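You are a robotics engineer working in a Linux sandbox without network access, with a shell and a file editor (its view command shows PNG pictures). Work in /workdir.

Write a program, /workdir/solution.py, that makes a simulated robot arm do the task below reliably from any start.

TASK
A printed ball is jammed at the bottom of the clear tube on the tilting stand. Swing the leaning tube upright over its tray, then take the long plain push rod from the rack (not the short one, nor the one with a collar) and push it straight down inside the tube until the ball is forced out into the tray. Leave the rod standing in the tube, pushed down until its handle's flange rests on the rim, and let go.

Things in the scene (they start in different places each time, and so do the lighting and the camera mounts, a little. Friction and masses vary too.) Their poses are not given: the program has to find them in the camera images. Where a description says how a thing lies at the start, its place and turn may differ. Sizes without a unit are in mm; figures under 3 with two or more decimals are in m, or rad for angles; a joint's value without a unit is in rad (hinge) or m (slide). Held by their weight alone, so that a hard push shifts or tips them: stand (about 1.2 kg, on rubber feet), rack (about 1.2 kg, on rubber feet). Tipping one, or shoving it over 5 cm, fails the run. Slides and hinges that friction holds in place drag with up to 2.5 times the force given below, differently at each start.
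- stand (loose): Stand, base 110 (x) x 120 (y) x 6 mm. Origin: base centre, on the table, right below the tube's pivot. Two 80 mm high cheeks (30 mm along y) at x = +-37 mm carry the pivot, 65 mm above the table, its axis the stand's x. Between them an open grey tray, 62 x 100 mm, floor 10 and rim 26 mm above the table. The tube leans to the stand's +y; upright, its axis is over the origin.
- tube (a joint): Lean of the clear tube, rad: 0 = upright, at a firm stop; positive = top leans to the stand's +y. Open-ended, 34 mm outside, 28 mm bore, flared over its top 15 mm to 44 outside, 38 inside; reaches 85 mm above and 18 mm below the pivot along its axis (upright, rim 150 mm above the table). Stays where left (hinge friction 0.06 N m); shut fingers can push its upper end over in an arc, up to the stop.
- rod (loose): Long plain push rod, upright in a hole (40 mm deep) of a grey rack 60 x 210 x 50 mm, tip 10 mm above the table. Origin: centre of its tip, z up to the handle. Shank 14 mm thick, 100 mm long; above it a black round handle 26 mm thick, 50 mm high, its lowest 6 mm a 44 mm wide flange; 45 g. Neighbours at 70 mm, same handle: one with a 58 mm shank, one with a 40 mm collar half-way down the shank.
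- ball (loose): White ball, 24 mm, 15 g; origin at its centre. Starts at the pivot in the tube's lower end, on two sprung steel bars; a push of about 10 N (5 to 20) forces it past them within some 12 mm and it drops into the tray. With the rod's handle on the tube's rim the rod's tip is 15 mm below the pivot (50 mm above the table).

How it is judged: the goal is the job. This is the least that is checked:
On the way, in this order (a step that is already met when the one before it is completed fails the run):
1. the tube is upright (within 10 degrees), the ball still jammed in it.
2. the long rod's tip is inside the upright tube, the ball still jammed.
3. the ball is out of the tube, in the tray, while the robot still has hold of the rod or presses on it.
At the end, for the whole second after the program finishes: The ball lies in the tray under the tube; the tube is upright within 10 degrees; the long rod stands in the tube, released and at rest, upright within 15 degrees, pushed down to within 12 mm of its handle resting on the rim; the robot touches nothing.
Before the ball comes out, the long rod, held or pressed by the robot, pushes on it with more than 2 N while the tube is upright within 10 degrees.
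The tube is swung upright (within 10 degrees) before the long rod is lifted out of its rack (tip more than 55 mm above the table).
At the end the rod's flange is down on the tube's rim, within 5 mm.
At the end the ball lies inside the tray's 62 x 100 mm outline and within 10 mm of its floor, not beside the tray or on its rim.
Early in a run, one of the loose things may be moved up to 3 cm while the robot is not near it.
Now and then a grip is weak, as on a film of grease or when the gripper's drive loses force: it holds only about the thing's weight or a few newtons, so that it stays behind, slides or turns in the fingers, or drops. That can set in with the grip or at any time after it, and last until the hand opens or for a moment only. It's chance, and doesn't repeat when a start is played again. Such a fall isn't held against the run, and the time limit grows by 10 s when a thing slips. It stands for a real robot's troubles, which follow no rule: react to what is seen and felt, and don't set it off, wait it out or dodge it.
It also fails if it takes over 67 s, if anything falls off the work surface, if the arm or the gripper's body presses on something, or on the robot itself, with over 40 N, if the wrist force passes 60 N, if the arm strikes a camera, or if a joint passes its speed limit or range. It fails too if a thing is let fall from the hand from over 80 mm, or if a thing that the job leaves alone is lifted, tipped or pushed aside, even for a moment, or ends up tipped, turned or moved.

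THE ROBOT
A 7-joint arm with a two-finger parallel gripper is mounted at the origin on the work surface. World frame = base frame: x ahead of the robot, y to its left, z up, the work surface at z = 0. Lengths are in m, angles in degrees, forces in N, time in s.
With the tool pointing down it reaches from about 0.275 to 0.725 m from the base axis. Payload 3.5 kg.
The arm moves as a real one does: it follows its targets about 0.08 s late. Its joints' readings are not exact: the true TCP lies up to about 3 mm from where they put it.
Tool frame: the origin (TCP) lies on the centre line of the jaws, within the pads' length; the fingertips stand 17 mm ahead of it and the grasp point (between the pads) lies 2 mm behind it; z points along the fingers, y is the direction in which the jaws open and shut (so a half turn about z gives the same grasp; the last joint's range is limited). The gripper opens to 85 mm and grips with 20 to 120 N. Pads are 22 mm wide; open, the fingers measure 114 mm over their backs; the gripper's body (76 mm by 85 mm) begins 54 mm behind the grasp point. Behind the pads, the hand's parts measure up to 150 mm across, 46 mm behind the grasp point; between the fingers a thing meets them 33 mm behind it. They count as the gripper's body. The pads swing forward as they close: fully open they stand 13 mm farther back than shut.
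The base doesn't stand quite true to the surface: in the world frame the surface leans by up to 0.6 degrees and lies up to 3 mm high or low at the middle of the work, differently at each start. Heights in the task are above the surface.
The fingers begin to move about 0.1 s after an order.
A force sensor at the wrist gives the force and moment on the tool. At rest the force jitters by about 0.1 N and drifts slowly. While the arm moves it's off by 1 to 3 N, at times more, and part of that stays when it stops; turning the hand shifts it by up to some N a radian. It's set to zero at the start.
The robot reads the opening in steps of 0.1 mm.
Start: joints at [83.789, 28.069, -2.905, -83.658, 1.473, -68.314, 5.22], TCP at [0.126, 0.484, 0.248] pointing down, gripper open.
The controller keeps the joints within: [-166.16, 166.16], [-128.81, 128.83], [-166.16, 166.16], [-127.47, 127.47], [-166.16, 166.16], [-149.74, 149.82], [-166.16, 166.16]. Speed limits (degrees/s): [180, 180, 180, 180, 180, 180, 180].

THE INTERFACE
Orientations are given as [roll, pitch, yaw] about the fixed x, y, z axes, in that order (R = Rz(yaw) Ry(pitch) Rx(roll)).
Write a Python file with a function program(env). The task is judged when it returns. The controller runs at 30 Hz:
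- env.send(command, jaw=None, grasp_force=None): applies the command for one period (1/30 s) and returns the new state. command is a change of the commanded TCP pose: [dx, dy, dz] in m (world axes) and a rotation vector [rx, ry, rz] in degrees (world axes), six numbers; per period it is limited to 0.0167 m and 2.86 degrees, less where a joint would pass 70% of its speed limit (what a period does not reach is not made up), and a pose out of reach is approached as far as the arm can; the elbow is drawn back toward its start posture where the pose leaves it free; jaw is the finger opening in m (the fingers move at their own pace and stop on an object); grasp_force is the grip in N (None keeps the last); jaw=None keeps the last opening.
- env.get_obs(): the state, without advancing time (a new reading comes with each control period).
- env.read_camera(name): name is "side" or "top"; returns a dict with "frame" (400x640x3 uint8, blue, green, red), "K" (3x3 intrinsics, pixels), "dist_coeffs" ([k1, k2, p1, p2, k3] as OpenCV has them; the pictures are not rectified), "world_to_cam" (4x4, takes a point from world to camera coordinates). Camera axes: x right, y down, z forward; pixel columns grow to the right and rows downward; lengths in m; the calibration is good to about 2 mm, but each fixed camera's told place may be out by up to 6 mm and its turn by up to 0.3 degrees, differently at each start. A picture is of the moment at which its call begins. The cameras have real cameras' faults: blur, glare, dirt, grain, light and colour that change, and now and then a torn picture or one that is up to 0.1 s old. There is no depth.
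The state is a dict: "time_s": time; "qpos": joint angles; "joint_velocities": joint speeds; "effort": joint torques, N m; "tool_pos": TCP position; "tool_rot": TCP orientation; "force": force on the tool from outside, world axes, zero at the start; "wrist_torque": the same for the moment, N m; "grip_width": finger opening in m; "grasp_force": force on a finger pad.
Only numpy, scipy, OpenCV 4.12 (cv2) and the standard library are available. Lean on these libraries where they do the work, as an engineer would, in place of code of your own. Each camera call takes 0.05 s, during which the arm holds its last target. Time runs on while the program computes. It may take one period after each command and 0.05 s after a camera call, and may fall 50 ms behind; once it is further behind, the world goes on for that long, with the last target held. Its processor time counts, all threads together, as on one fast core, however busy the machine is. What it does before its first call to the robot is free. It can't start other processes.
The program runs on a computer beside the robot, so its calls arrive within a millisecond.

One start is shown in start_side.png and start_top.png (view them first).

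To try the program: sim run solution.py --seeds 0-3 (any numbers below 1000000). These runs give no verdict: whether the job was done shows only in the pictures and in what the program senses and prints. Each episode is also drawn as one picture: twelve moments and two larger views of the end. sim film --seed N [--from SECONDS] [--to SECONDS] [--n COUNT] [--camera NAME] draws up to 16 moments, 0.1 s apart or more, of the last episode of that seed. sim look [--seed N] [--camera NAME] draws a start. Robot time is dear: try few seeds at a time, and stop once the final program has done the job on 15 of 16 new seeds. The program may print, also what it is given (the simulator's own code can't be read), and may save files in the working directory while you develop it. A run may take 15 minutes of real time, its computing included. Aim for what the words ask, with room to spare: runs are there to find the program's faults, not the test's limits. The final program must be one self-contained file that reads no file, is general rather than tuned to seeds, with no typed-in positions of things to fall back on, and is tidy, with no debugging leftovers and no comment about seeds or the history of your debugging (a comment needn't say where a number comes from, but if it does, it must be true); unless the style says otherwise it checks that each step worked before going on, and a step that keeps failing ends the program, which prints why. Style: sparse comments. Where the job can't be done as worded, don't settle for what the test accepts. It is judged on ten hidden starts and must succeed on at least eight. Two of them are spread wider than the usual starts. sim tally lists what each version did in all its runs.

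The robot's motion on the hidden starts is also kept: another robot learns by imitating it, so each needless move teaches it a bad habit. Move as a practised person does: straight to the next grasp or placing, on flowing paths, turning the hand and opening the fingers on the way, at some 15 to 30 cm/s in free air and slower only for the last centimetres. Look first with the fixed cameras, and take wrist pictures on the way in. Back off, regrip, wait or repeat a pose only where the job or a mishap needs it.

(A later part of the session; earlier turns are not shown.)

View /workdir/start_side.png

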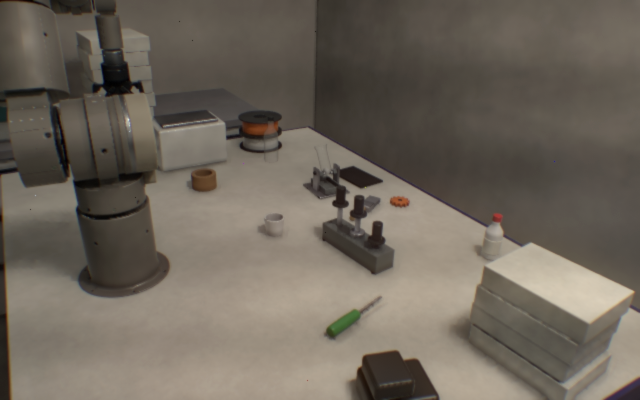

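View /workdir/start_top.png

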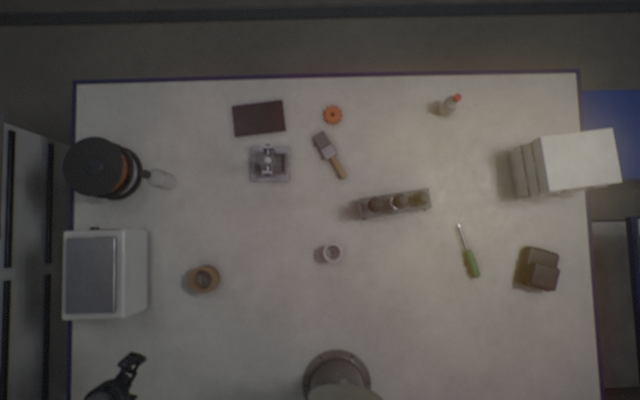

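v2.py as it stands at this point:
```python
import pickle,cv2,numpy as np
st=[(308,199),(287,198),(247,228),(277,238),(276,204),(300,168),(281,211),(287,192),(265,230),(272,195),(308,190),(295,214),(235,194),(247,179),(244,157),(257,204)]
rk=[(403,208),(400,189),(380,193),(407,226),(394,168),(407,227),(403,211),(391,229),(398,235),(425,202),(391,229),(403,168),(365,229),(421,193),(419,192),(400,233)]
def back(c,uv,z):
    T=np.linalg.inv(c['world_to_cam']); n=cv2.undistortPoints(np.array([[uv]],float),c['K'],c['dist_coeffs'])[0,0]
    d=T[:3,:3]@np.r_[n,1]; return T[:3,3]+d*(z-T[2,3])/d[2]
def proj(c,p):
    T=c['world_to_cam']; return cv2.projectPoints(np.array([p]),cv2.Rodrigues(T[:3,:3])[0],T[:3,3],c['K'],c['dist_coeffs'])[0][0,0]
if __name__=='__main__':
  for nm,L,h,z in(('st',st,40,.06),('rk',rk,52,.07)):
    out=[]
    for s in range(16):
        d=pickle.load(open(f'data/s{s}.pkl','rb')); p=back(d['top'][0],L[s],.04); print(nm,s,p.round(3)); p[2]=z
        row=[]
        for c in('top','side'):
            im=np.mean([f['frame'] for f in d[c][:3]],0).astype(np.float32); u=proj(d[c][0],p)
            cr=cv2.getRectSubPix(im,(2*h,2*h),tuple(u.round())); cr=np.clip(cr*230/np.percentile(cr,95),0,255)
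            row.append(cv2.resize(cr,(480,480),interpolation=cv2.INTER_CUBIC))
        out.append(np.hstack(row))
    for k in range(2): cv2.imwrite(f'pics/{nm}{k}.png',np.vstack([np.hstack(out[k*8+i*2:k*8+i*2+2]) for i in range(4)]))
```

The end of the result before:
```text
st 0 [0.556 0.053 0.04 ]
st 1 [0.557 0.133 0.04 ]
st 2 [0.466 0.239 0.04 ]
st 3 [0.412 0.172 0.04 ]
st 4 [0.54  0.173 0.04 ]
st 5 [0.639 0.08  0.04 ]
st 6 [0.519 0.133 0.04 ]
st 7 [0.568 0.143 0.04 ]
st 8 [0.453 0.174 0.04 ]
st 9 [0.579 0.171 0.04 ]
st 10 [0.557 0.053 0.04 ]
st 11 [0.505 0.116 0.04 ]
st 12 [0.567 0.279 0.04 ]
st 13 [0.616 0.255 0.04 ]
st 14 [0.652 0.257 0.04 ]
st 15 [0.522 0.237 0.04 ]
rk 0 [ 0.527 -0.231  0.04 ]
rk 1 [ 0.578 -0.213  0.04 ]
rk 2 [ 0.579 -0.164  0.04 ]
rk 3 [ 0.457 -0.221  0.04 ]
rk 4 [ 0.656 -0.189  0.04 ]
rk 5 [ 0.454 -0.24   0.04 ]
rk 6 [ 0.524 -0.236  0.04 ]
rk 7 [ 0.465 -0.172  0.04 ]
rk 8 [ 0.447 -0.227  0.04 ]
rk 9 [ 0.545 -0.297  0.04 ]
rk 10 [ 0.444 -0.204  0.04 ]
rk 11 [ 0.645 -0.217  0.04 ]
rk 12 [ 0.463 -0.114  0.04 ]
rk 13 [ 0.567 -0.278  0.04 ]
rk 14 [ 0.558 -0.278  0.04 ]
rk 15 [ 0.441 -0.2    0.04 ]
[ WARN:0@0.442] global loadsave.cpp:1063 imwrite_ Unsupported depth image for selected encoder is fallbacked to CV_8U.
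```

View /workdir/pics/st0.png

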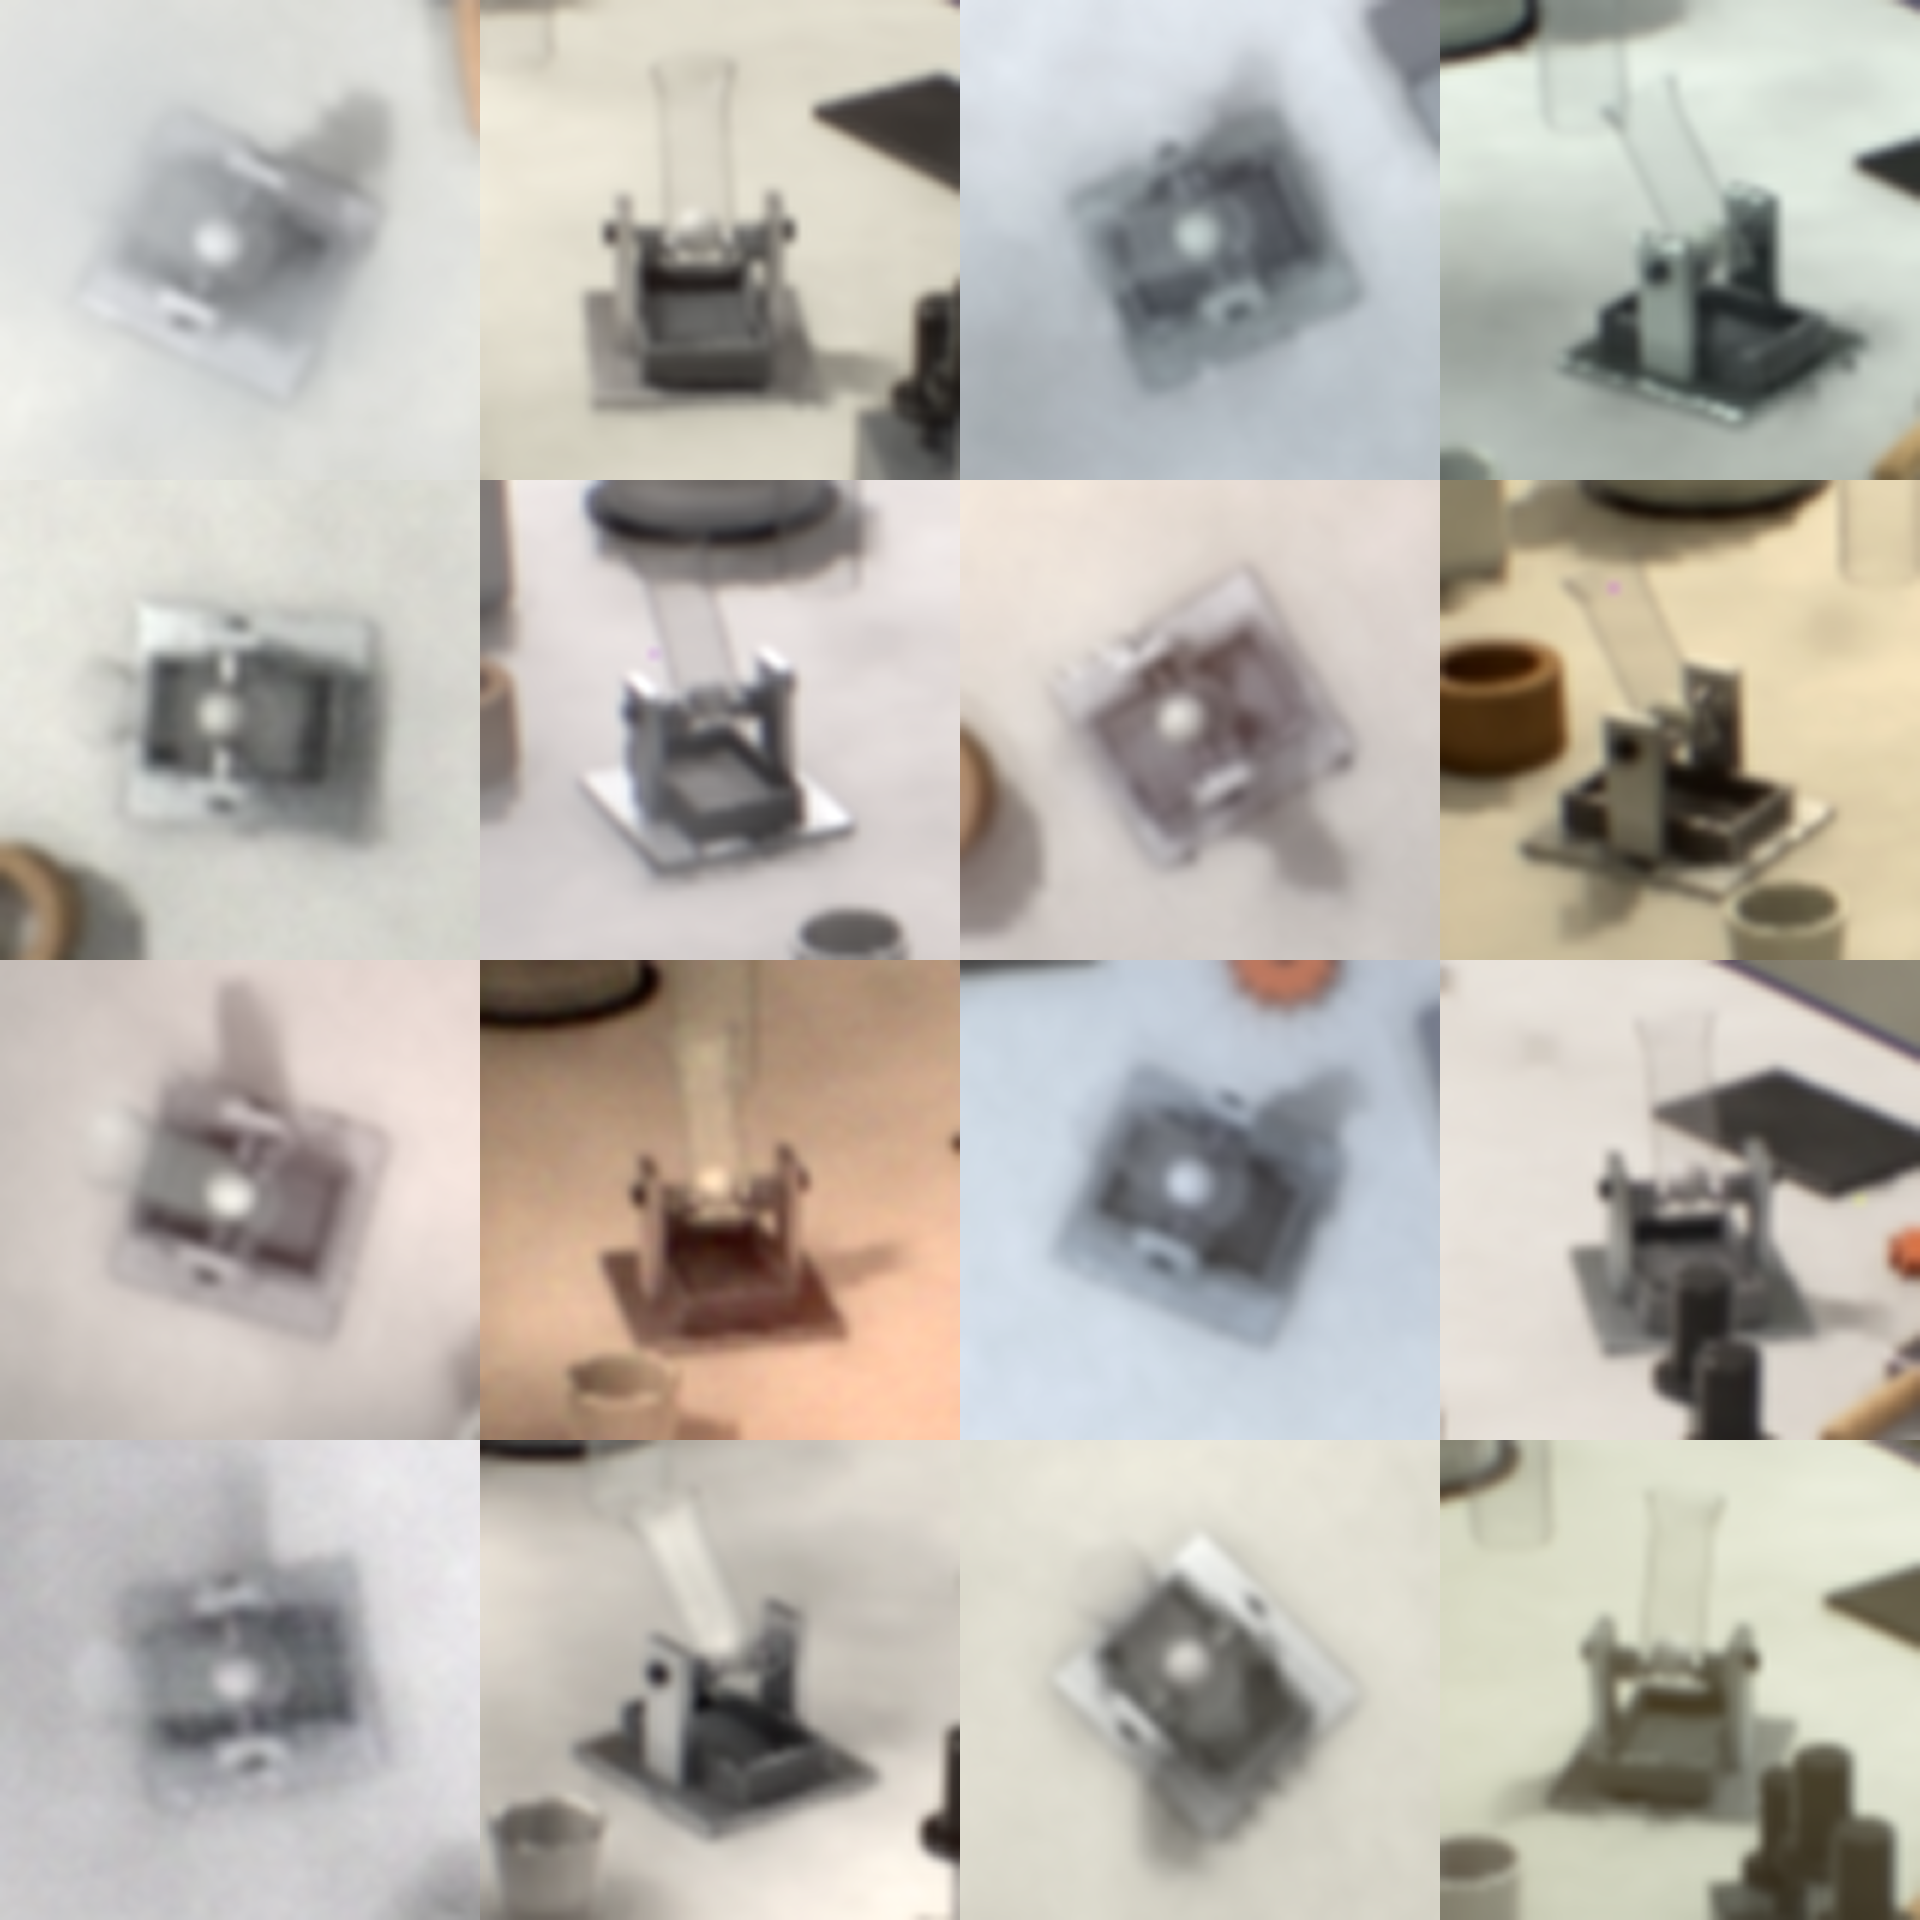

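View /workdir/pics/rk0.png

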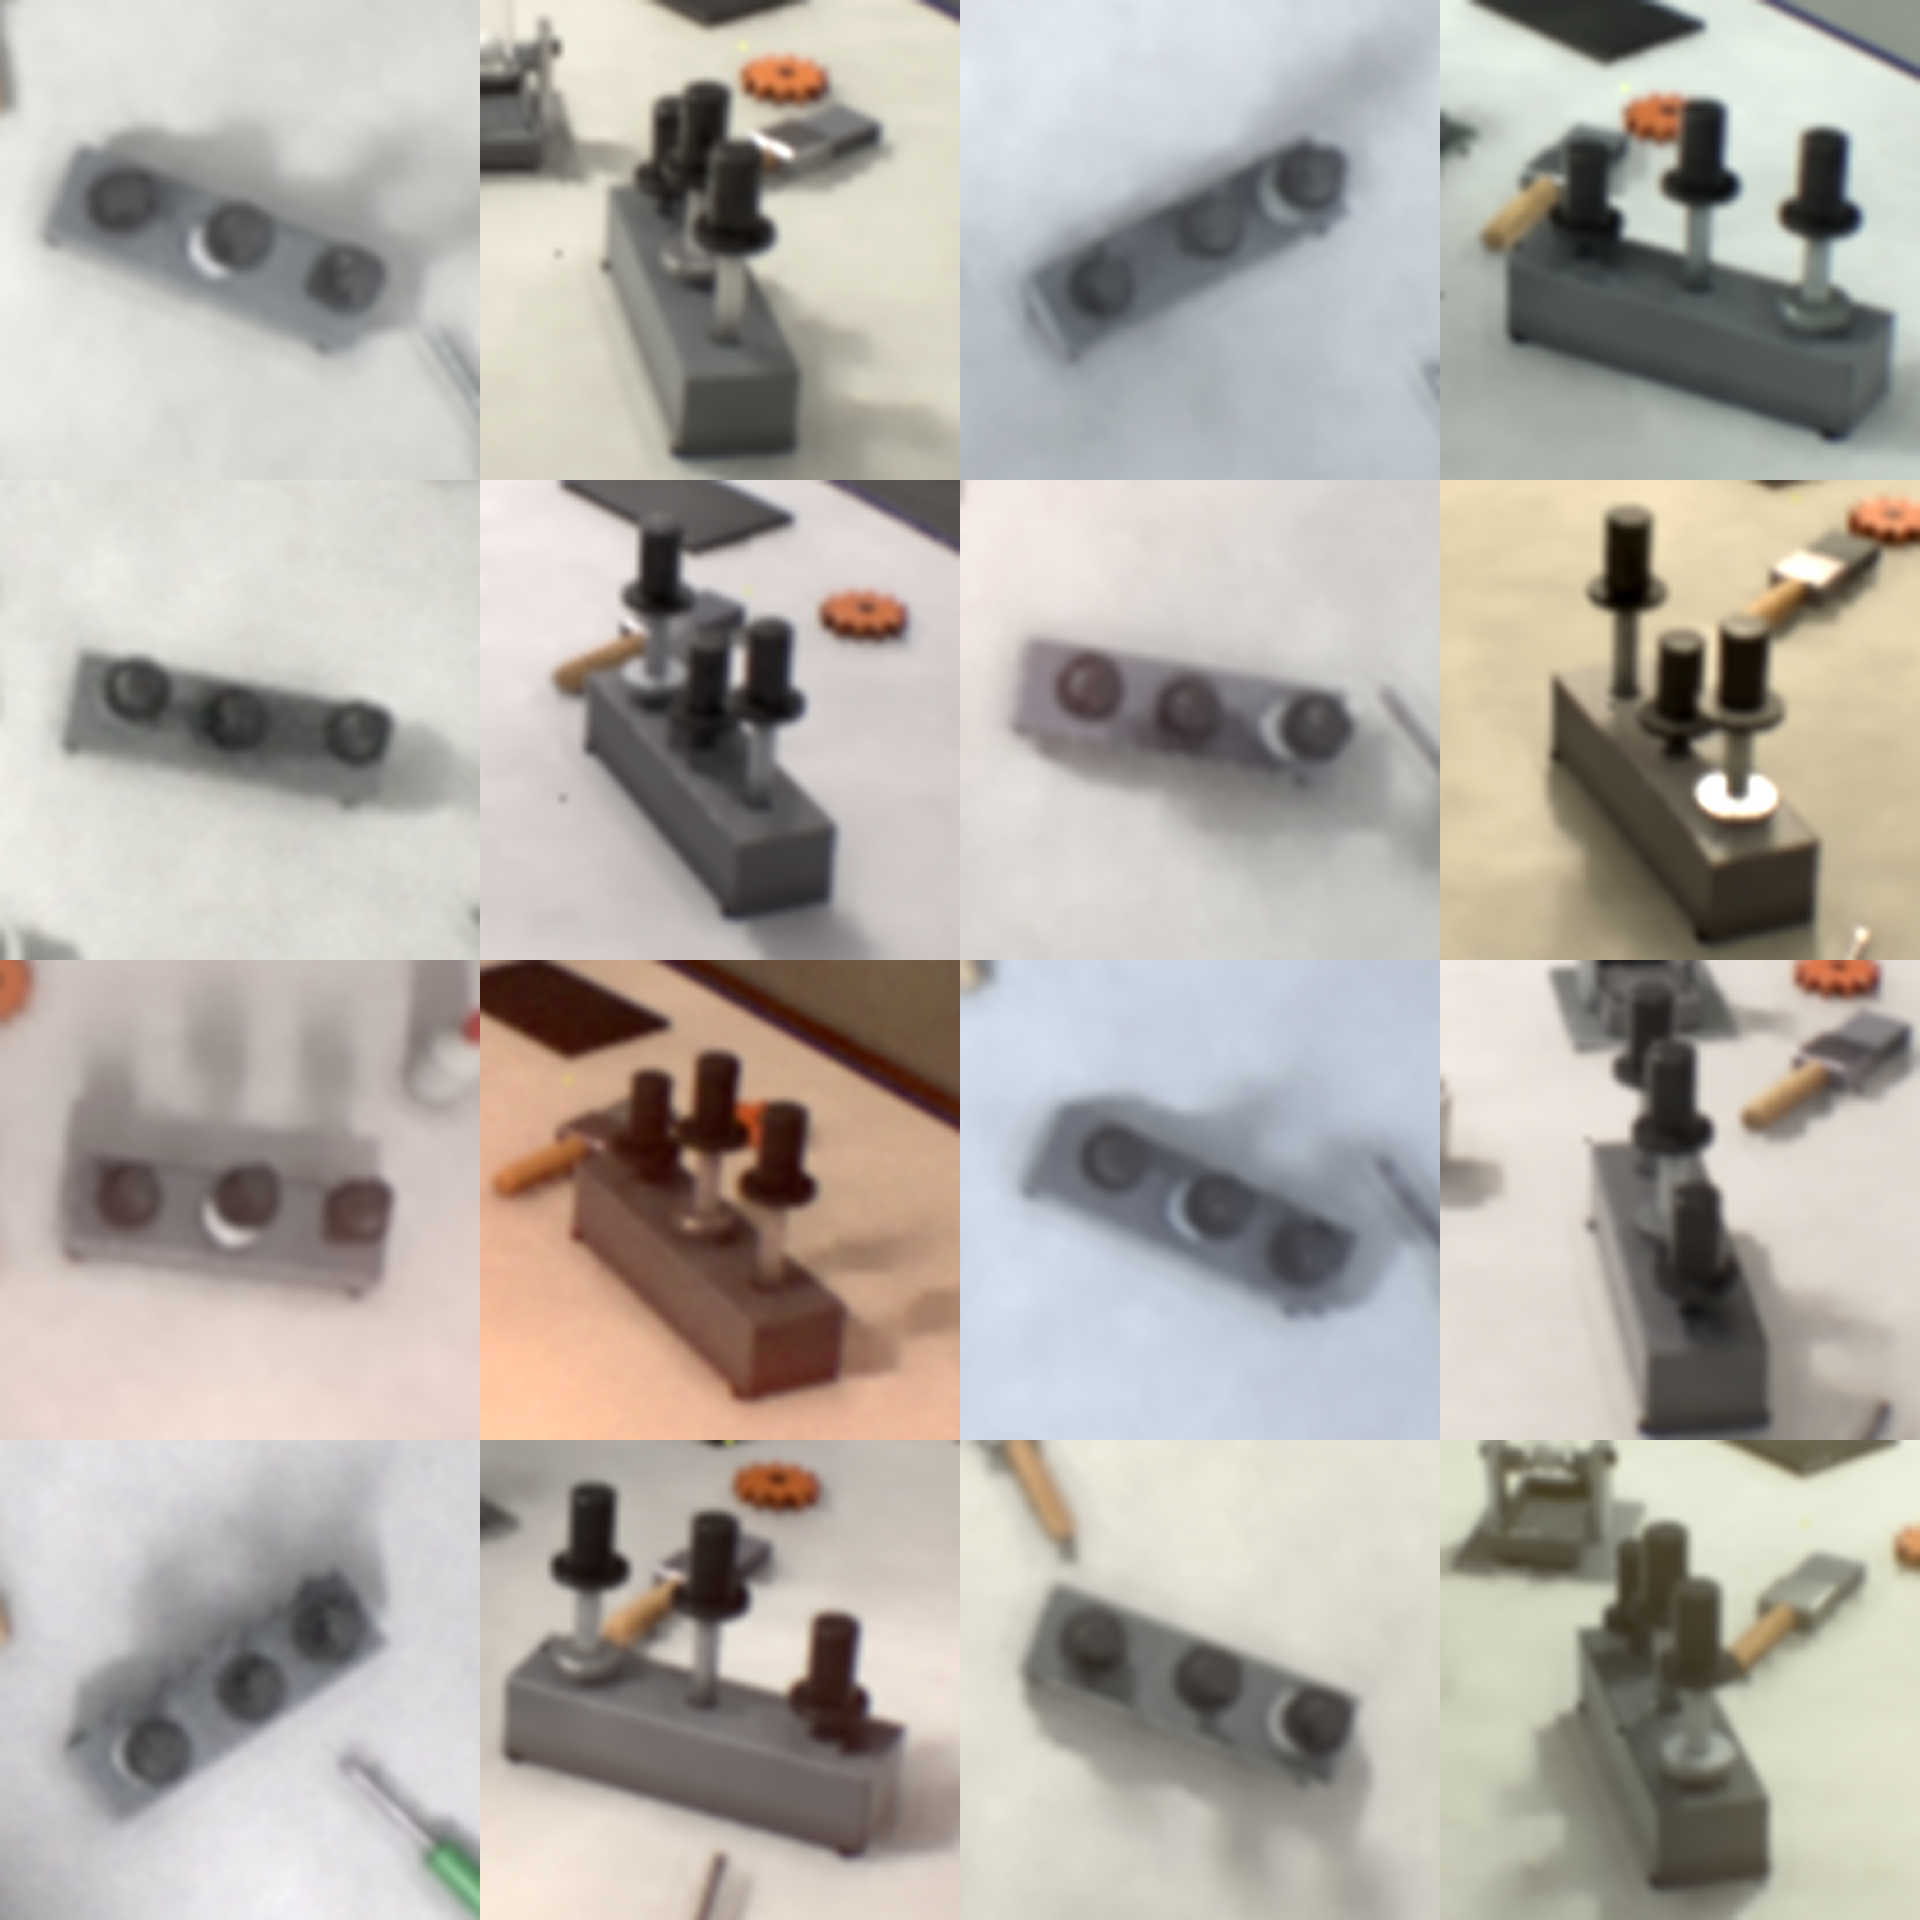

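```bash
cd /workdir; cat > vis.py <<'E'
import itertools

import cv2
import numpy as np
from scipy.spatial.transform import Rotation

cv2.setNumThreads(1)

UP = np.array([0.0, 0.0, 1.0])
PIVOT_Z, RIM_Z, TUBE_LEN, RIM_R = 0.065, 0.150, 0.085, 0.022
SHANK, FLANGE, HANDLE, TIP_Z, PITCH = 0.100, 0.006, 0.050, 0.010, 0.070


def unit(v):
    return v / np.linalg.norm(v)


def heading(a):
    return np.array([np.cos(a), np.sin(a), 0.0])


def rot_z(a):
    c, s = np.cos(a), np.sin(a)
    return np.array([[c, -s, 0], [s, c, 0], [0, 0, 1.0]])


def wrap(a, period=2 * np.pi):
    return (a + period / 2) % period - period / 2


# ---------------------------------------------------------------- pictures

class View:
    """A grey picture with its camera's calibration."""

    def __init__(self, name, shots):
        self.name = name
        self.colour = np.median([s["frame"] for s in shots], axis=0).astype(np.float32) \
            if len(shots) > 1 else shots[0]["frame"].astype(np.float32)
        self.grey = cv2.cvtColor(self.colour, cv2.COLOR_BGR2GRAY)
        self.K, self.dist = shots[0]["K"], shots[0]["dist_coeffs"]
        self.R, self.t = shots[0]["world_to_cam"][:3, :3], shots[0]["world_to_cam"][:3, 3]
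        self.rvec = cv2.Rodrigues(self.R)[0]
        self.eye = -self.R.T @ self.t
        self.blur = 1.2 if name == "top" else 0.8

    def project(self, points):
        points = np.asarray(points, float)
        uv = cv2.projectPoints(points.reshape(-1, 3), self.rvec, self.t, self.K, self.dist)[0]
        return uv.reshape(points.shape[:-1] + (2,))

    def ray(self, uv):
        xy = cv2.undistortPoints(np.array([[uv]], float), self.K, self.dist)[0, 0]
        return unit(self.R.T @ np.append(xy, 1))

    def plan(self, z):
        """The picture's log brightness resampled on the PLAN grid at height z."""
        step = 8
        xs = PLAN_ORIGIN[0] + PLAN_CELL * (np.arange(PLAN_SHAPE[1] // step) * step + (step - 1) / 2)
        ys = PLAN_ORIGIN[1] + PLAN_CELL * (np.arange(PLAN_SHAPE[0] // step) * step + (step - 1) / 2)
        uv = self.project(np.dstack([*np.meshgrid(xs, ys), np.full((len(ys), len(xs)), z)]))
        uv = cv2.resize(uv.astype(np.float32), PLAN_SHAPE[::-1])
        return np.log(cv2.remap(self.grey, uv, None, cv2.INTER_LINEAR, borderMode=cv2.BORDER_REPLICATE) + 5)


PLAN_ORIGIN, PLAN_CELL, PLAN_SHAPE = np.array([0.05, -0.72]), 0.004, (360, 216)


# ---------------------------------------------------------------- models

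CORNERS = np.array(list(itertools.product((-1, 1), repeat=3)), float)
BOX_FACES = [([0, 1, 3, 2], [4, 5, 7, 6]), ([0, 1, 5, 4], [2, 3, 7, 6]), ([0, 2, 6, 4], [1, 3, 7, 5])]
RING = np.array([heading(a) for a in np.arange(16) * np.pi / 8])
SPHERE = np.vstack([RING * np.cos(a) + UP * np.sin(a) for a in np.radians([-60, -30, 0, 30, 60])] + [UP, -UP])


def box(name, x, y, z0, z1, dx, dy, layer=1):
    return name, "box", layer, np.array([x, y, (z0 + z1) / 2]) + CORNERS * [dx / 2, dy / 2, (z1 - z0) / 2]


def disc(name, x, y, z0, z1, d, layer=1):
    return name, "disc", layer, np.vstack([RING * d / 2 + [x, y, z] for z in (z0, z1)])


def stand_model(ball=True):
    parts = [box("base", 0, 0, 0.001, 0.006, 0.110, 0.120, -1), box("floor", 0, 0, 0.006, 0.010, 0.062, 0.100, 0)]
    for s in (-1, 1):
        parts += [box("cheek", s * 0.037, 0, 0.006, 0.080, 0.007, 0.030),
                  box("wall", s * 0.031, 0, 0.006, 0.026, 0.003, 0.103),
                  box("wall", 0, s * 0.050, 0.006, 0.026, 0.062, 0.003),
                  box("pin", s * 0.025, 0, 0.061, 0.069, 0.017, 0.008),
                  box("bolt", s * 0.043, 0, 0.060, 0.070, 0.005, 0.010)]
    if ball:
        parts.append(("ball", "ball", 1, SPHERE * 0.012 + UP * PIVOT_Z))
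    return parts


def rod_model(y=0.0, tip=0.0, shank=SHANK, hidden=0.0, collar=False):
    neck = tip + shank
    parts = [disc("flange", 0, y, neck, neck + FLANGE, 0.044), disc("handle", 0, y, neck + FLANGE, neck + HANDLE, 0.026)]
    if collar:
        mid = tip + shank / 2
        parts += [disc("collar", 0, y, mid - 0.004, mid + 0.004, 0.040), disc("shank", 0, y, mid + 0.004, neck, 0.014)]
    else:
        parts.append(disc("shank" if shank == SHANK else "stub", 0, y, tip + hidden, neck, 0.014))
    return parts


def rack_model(order):
    parts = [box("rack", 0, 0, 0.001, 0.050, 0.060, 0.210, 0)]
    for y, kind in zip((-PITCH, 0, PITCH), order):
        parts += rod_model(y, TIP_Z, 0.058 if kind == "short" else SHANK, 0.040, kind == "collar")
    return parts


def polygons(view, parts, pos, R):
    """The model's visible faces, far to near, as (label, pixel outline)."""
    eye = R.T @ (view.eye - pos)
    uv = view.project(np.vstack([p[3] for p in parts]) @ R.T + pos)
    uv = np.split(uv, np.cumsum([len(p[3]) for p in parts])[:-1])
    mids = [p[3].mean(0) for p in parts]
    faces = []
    for i in sorted(range(len(parts)), key=lambda i: (parts[i][2], *np.round(mids[i] * np.sign(eye), 4))):
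        name, shape, _, pts = parts[i]
        if shape == "box":
            for axis in range(3):
                if not pts[0, axis] < eye[axis] < pts[7, axis]:
                    faces.append((name + "xyz"[axis], uv[i][BOX_FACES[axis][int(eye[axis] > pts[7, axis])]]))
        else:
            faces.append((name, cv2.convexHull(uv[i].astype(np.float32))[:, 0]))
            if shape == "disc":
                faces.append((name + "z", uv[i][16:] if eye[2] > mids[i][2] else uv[i][:16]))
    return faces


class Patch:
    """Compares part of a picture with a drawn model. Each kind of face takes the brightness that fits best,
    and both are band-passed, so that lighting and soft shadows matter little."""
    FINE = 3

    def __init__(self, view, faces, margin=7):
        self.view = view
        uv = np.vstack([f[1] for f in faces])
        size = np.array(view.grey.shape[::-1])
        self.lo = np.clip(uv.min(0).astype(int) - margin, 0, size - 8)
        hi = np.clip(uv.max(0).astype(int) + margin + 1, self.lo + 8, size)
        crop = view.grey[self.lo[1]:hi[1], self.lo[0]:hi[0]]
        self.shape = crop.shape
        self.crop = crop / np.percentile(crop, 85)
        self.seen = self.band(self.crop, 0.6).ravel()
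        rows, cols = np.indices(np.multiply(self.shape, self.FINE)) // self.FINE
        self.cell = (rows * self.shape[1] + cols).ravel()

    @staticmethod
    def band(img, blur):
        img = cv2.GaussianBlur(img, (7, 7), blur)
        return img - cv2.blur(img, (9, 9))

    def layers(self, faces, shift, names):
        canvas = np.zeros(np.multiply(self.shape, self.FINE), np.uint8)
        for name, uv in faces:
            pts = ((uv + shift - self.lo + 0.5) * self.FINE - 0.5) * 16
            cv2.fillConvexPoly(canvas, pts.round().astype(np.int32), names.index(name) + 1 if name in names else 0, shift=4)
        n = len(names) + 1
        cover = np.bincount(self.cell * n + canvas.ravel(), minlength=self.seen.size * n)
        cover = cover.reshape(*self.shape, n)[..., 1:].astype(np.float32) / self.FINE ** 2
        return self.band(cover, np.hypot(self.view.blur, 0.6)).reshape(self.seen.size, -1)

    def match(self, faces, shift):
        """Returns the share of the contrast that the model explains, and the fit's terms."""
        names = sorted({f[0] for f in faces})
        A = self.layers(faces, shift, names)
        w = np.ones_like(self.seen)
        for _ in range(2):
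            Aw = A * w[:, None]
            tone = np.linalg.solve(Aw.T @ A + 0.02 * np.eye(len(names)), Aw.T @ self.seen).astype(np.float32)
            drawn = A @ tone
            w = 1 / (1 + ((self.seen - drawn) / 0.05) ** 2)
        self.names, self.tone, self.drawn, self.w = names, tone, drawn, w
        self.gain = float(np.log1p((self.seen / 0.05) ** 2).sum() + np.log(w).sum())
        return self.gain

    def slide(self, shift, reach):
        """The shift, within reach pixels, at which the last drawn model correlates best."""
        seen = cv2.copyMakeBorder(self.seen.reshape(self.shape), *[reach] * 4, cv2.BORDER_CONSTANT)
        score = cv2.matchTemplate(seen, self.drawn.reshape(self.shape), cv2.TM_CCORR)
        return shift + np.array(cv2.minMaxLoc(score)[3]) - reach

    def refine(self, draw, angle, shift, rounds=4):
        """Gauss-Newton on one angle of the model and its shift in the picture."""
        for _ in range(rounds):
            self.match(draw(angle), shift)
            gy, gx = np.gradient(self.drawn.reshape(self.shape))
            turned = [self.layers(draw(angle + d), shift, self.names) @ self.tone for d in (-0.025, 0.025)]
            J = np.column_stack([-gx.ravel(), -gy.ravel(), (turned[1] - turned[0]) / 0.05])
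            Jw = J * self.w[:, None]
            self.info = Jw.T @ J + 1e-6 * np.eye(3)
            step = np.clip(1.4 * np.linalg.solve(self.info, Jw.T @ (self.seen - self.drawn)), [-1.5, -1.5, -0.1], [1.5, 1.5, 0.1])
            shift, angle = shift + step[:2], angle + step[2]
            if np.abs(step[:2]).max() < 0.08 and abs(step[2]) < 0.004:
                break
        self.match(draw(angle), shift)
        return angle, shift


def plan_peaks(score, count):
    rows, cols = np.indices(score.shape)
    xy = PLAN_ORIGIN + PLAN_CELL * np.dstack([cols, rows])
    reach = np.linalg.norm(xy, axis=2)
    peak = (score == cv2.dilate(score, np.ones((15, 15)))) & (reach > 0.24) & (reach < 0.80)
    found = sorted(zip(*np.nonzero(peak)), key=lambda rc: -score[rc])[:count]
    return [(rc, np.append(xy[rc], 0)) for rc in found]


def plan_grid(half, yaw):
    """Object-frame x and y of the cells of a square template."""
    u, v = np.meshgrid(*[np.arange(-half, half + 1) * PLAN_CELL] * 2)
    return u * np.cos(yaw) + v * np.sin(yaw), v * np.cos(yaw) - u * np.sin(yaw)


def mean_under(img, mask):
    return cv2.filter2D(img, -1, (mask / mask.sum()).astype(np.float32))


def stand_guesses(top):
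    """A white spot, with the dark tray round it, on the lighter table."""
    high, low = top.plan(PIVOT_Z), top.plan(0.02)
    r = np.hypot(*plan_grid(24, 0))
    spot = mean_under(high, r < 0.009) - mean_under(high, (r > 0.016) & (r < 0.026))
    tray = mean_under(low, (r > 0.075) & (r < 0.095)) - mean_under(low, (r > 0.018) & (r < 0.045))
    score = np.minimum(spot, 2 * tray)
    return [(pos, score[rc]) for rc, pos in plan_peaks(score, 4)]


def rack_guesses(top):
    """A dark bar with three darker spots."""
    img = top.plan(0.06)
    yaws = np.radians(np.arange(-90, 90, 10))
    scores = []
    for yaw in yaws:
        x, y = plan_grid(34, yaw)
        bar = (abs(x) < 0.032) & (abs(y) < 0.107)
        spots = np.hypot(x, wrap(y, PITCH)) < 0.02
        around = (abs(x) < 0.065) & (abs(y) < 0.135)
        shape = -1.0 * bar - 0.5 * (bar & spots)
        shape = (shape - shape[around].mean()) * around
        scores.append(cv2.filter2D(img, -1, (shape / (shape ** 2).sum()).astype(np.float32)))
    best, which = np.max(scores, 0), np.argmax(scores, 0)
    return [(pos, yaws[which[rc]], best[rc]) for rc, pos in plan_peaks(best, 5)]
E
cat > t1.py <<'E'
import pickle,time
from vis import *
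import v2
for s in range(16):
    d=pickle.load(open(f'data/s{s}.pkl','rb')); t=time.time(); top=View('top',d['top'][:3]); t0=time.time()
    a=stand_guesses(top); t1=time.time(); b=rack_guesses(top); t2=time.time()
    ps=v2.back(d['top'][0],v2.st[s],.04); pr=v2.back(d['top'][0],v2.rk[s],.04)
    print(s,'%.3f %.3f %.3f'%(t0-t,t1-t0,t2-t1),[(int(np.linalg.norm((p-ps)[:2])*1e3),round(float(q),2)) for p,q in a],[(int(np.linalg.norm((p-pr)[:2])*1e3),round(float(q),2)) for p,y,q in b])
E
export OMP_NUM_THREADS=1 OPENBLAS_NUM_THREADS=1; python3 t1.py
```

```text
0 0.039 0.033 0.125 [(764, 0.45), (704, 0.31), (350, 0.31), (10, 0.3)] [(968, 0.49), (6, 0.43), (1049, 0.4), (421, 0.33), (770, 0.24)]
1 0.033 0.025 0.124 [(3, 0.44), (695, 0.39), (826, 0.31), (398, 0.28)] [(4, 0.5), (979, 0.41), (456, 0.39), (606, 0.23), (245, 0.23)]
2 0.031 0.025 0.122 [(534, 0.61), (12, 0.45), (525, 0.35), (442, 0.34)] [(929, 0.66), (5, 0.64), (522, 0.39), (523, 0.3), (387, 0.28)]
3 0.032 0.025 0.123 [(561, 0.56), (8, 0.49), (441, 0.33), (512, 0.32)] [(912, 0.51), (875, 0.5), (4, 0.5), (435, 0.36), (512, 0.23)]
4 0.029 0.026 0.124 [(645, 0.6), (7, 0.55), (862, 0.37), (600, 0.36)] [(997, 0.58), (5, 0.41), (519, 0.38), (1088, 0.31), (76, 0.23)]
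5 0.032 0.025 0.137 [(8, 0.51), (789, 0.39), (372, 0.35), (564, 0.31)] [(4, 0.5), (935, 0.44), (385, 0.34), (360, 0.27), (760, 0.26)]
6 0.033 0.027 0.119 [(653, 0.69), (665, 0.59), (824, 0.45), (3, 0.42)] [(951, 0.55), (2, 0.49), (416, 0.43), (542, 0.22), (596, 0.22)]
7 0.037 0.031 0.115 [(689, 0.55), (13, 0.48), (840, 0.33), (682, 0.32)] [(6, 0.55), (879, 0.53), (842, 0.47), (466, 0.35), (305, 0.27)]
8 0.029 0.024 0.115 [(589, 0.47), (3, 0.39), (563, 0.3), (849, 0.3)] [(914, 0.5), (3, 0.46), (390, 0.33), (596, 0.2), (420, 0.2)]
9 0.031 0.025 0.132 [(682, 0.48), (9, 0.4), (259, 0.36), (620, 0.32)] [(1027, 0.5), (1109, 0.44), (9, 0.42), (368, 0.32), (624, 0.24)]
10 0.031 0.025 0.124 [(746, 0.67), (7, 0.55), (701, 0.4), (261, 0.36)] [(898, 0.67), (2, 0.42), (419, 0.37), (512, 0.26), (568, 0.25)]
11 0.028 0.026 0.114 [(667, 0.48), (6, 0.38), (801, 0.27), (624, 0.26)] [(1010, 0.41), (4, 0.37), (476, 0.24), (353, 0.19), (372, 0.19)]
12 0.028 0.024 0.107 [(5, 0.51), (589, 0.51), (881, 0.38), (539, 0.28)] [(11, 0.57), (824, 0.51), (463, 0.36), (461, 0.36), (440, 0.25)]
13 0.032 0.021 0.107 [(14, 0.39), (655, 0.39), (289, 0.35), (51, 0.29)] [(7, 0.57), (1025, 0.42), (418, 0.32), (504, 0.28), (569, 0.27)]
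14 0.020 0.022 0.086 [(686, 0.47), (973, 0.38), (11, 0.37), (969, 0.35)] [(1014, 0.44), (2, 0.4), (388, 0.36), (328, 0.23), (511, 0.21)]
15 0.021 0.018 0.083 [(585, 0.56), (8, 0.47), (914, 0.36), (317, 0.35)] [(893, 0.57), (8, 0.52), (399, 0.35), (358, 0.22), (419, 0.21)]
```

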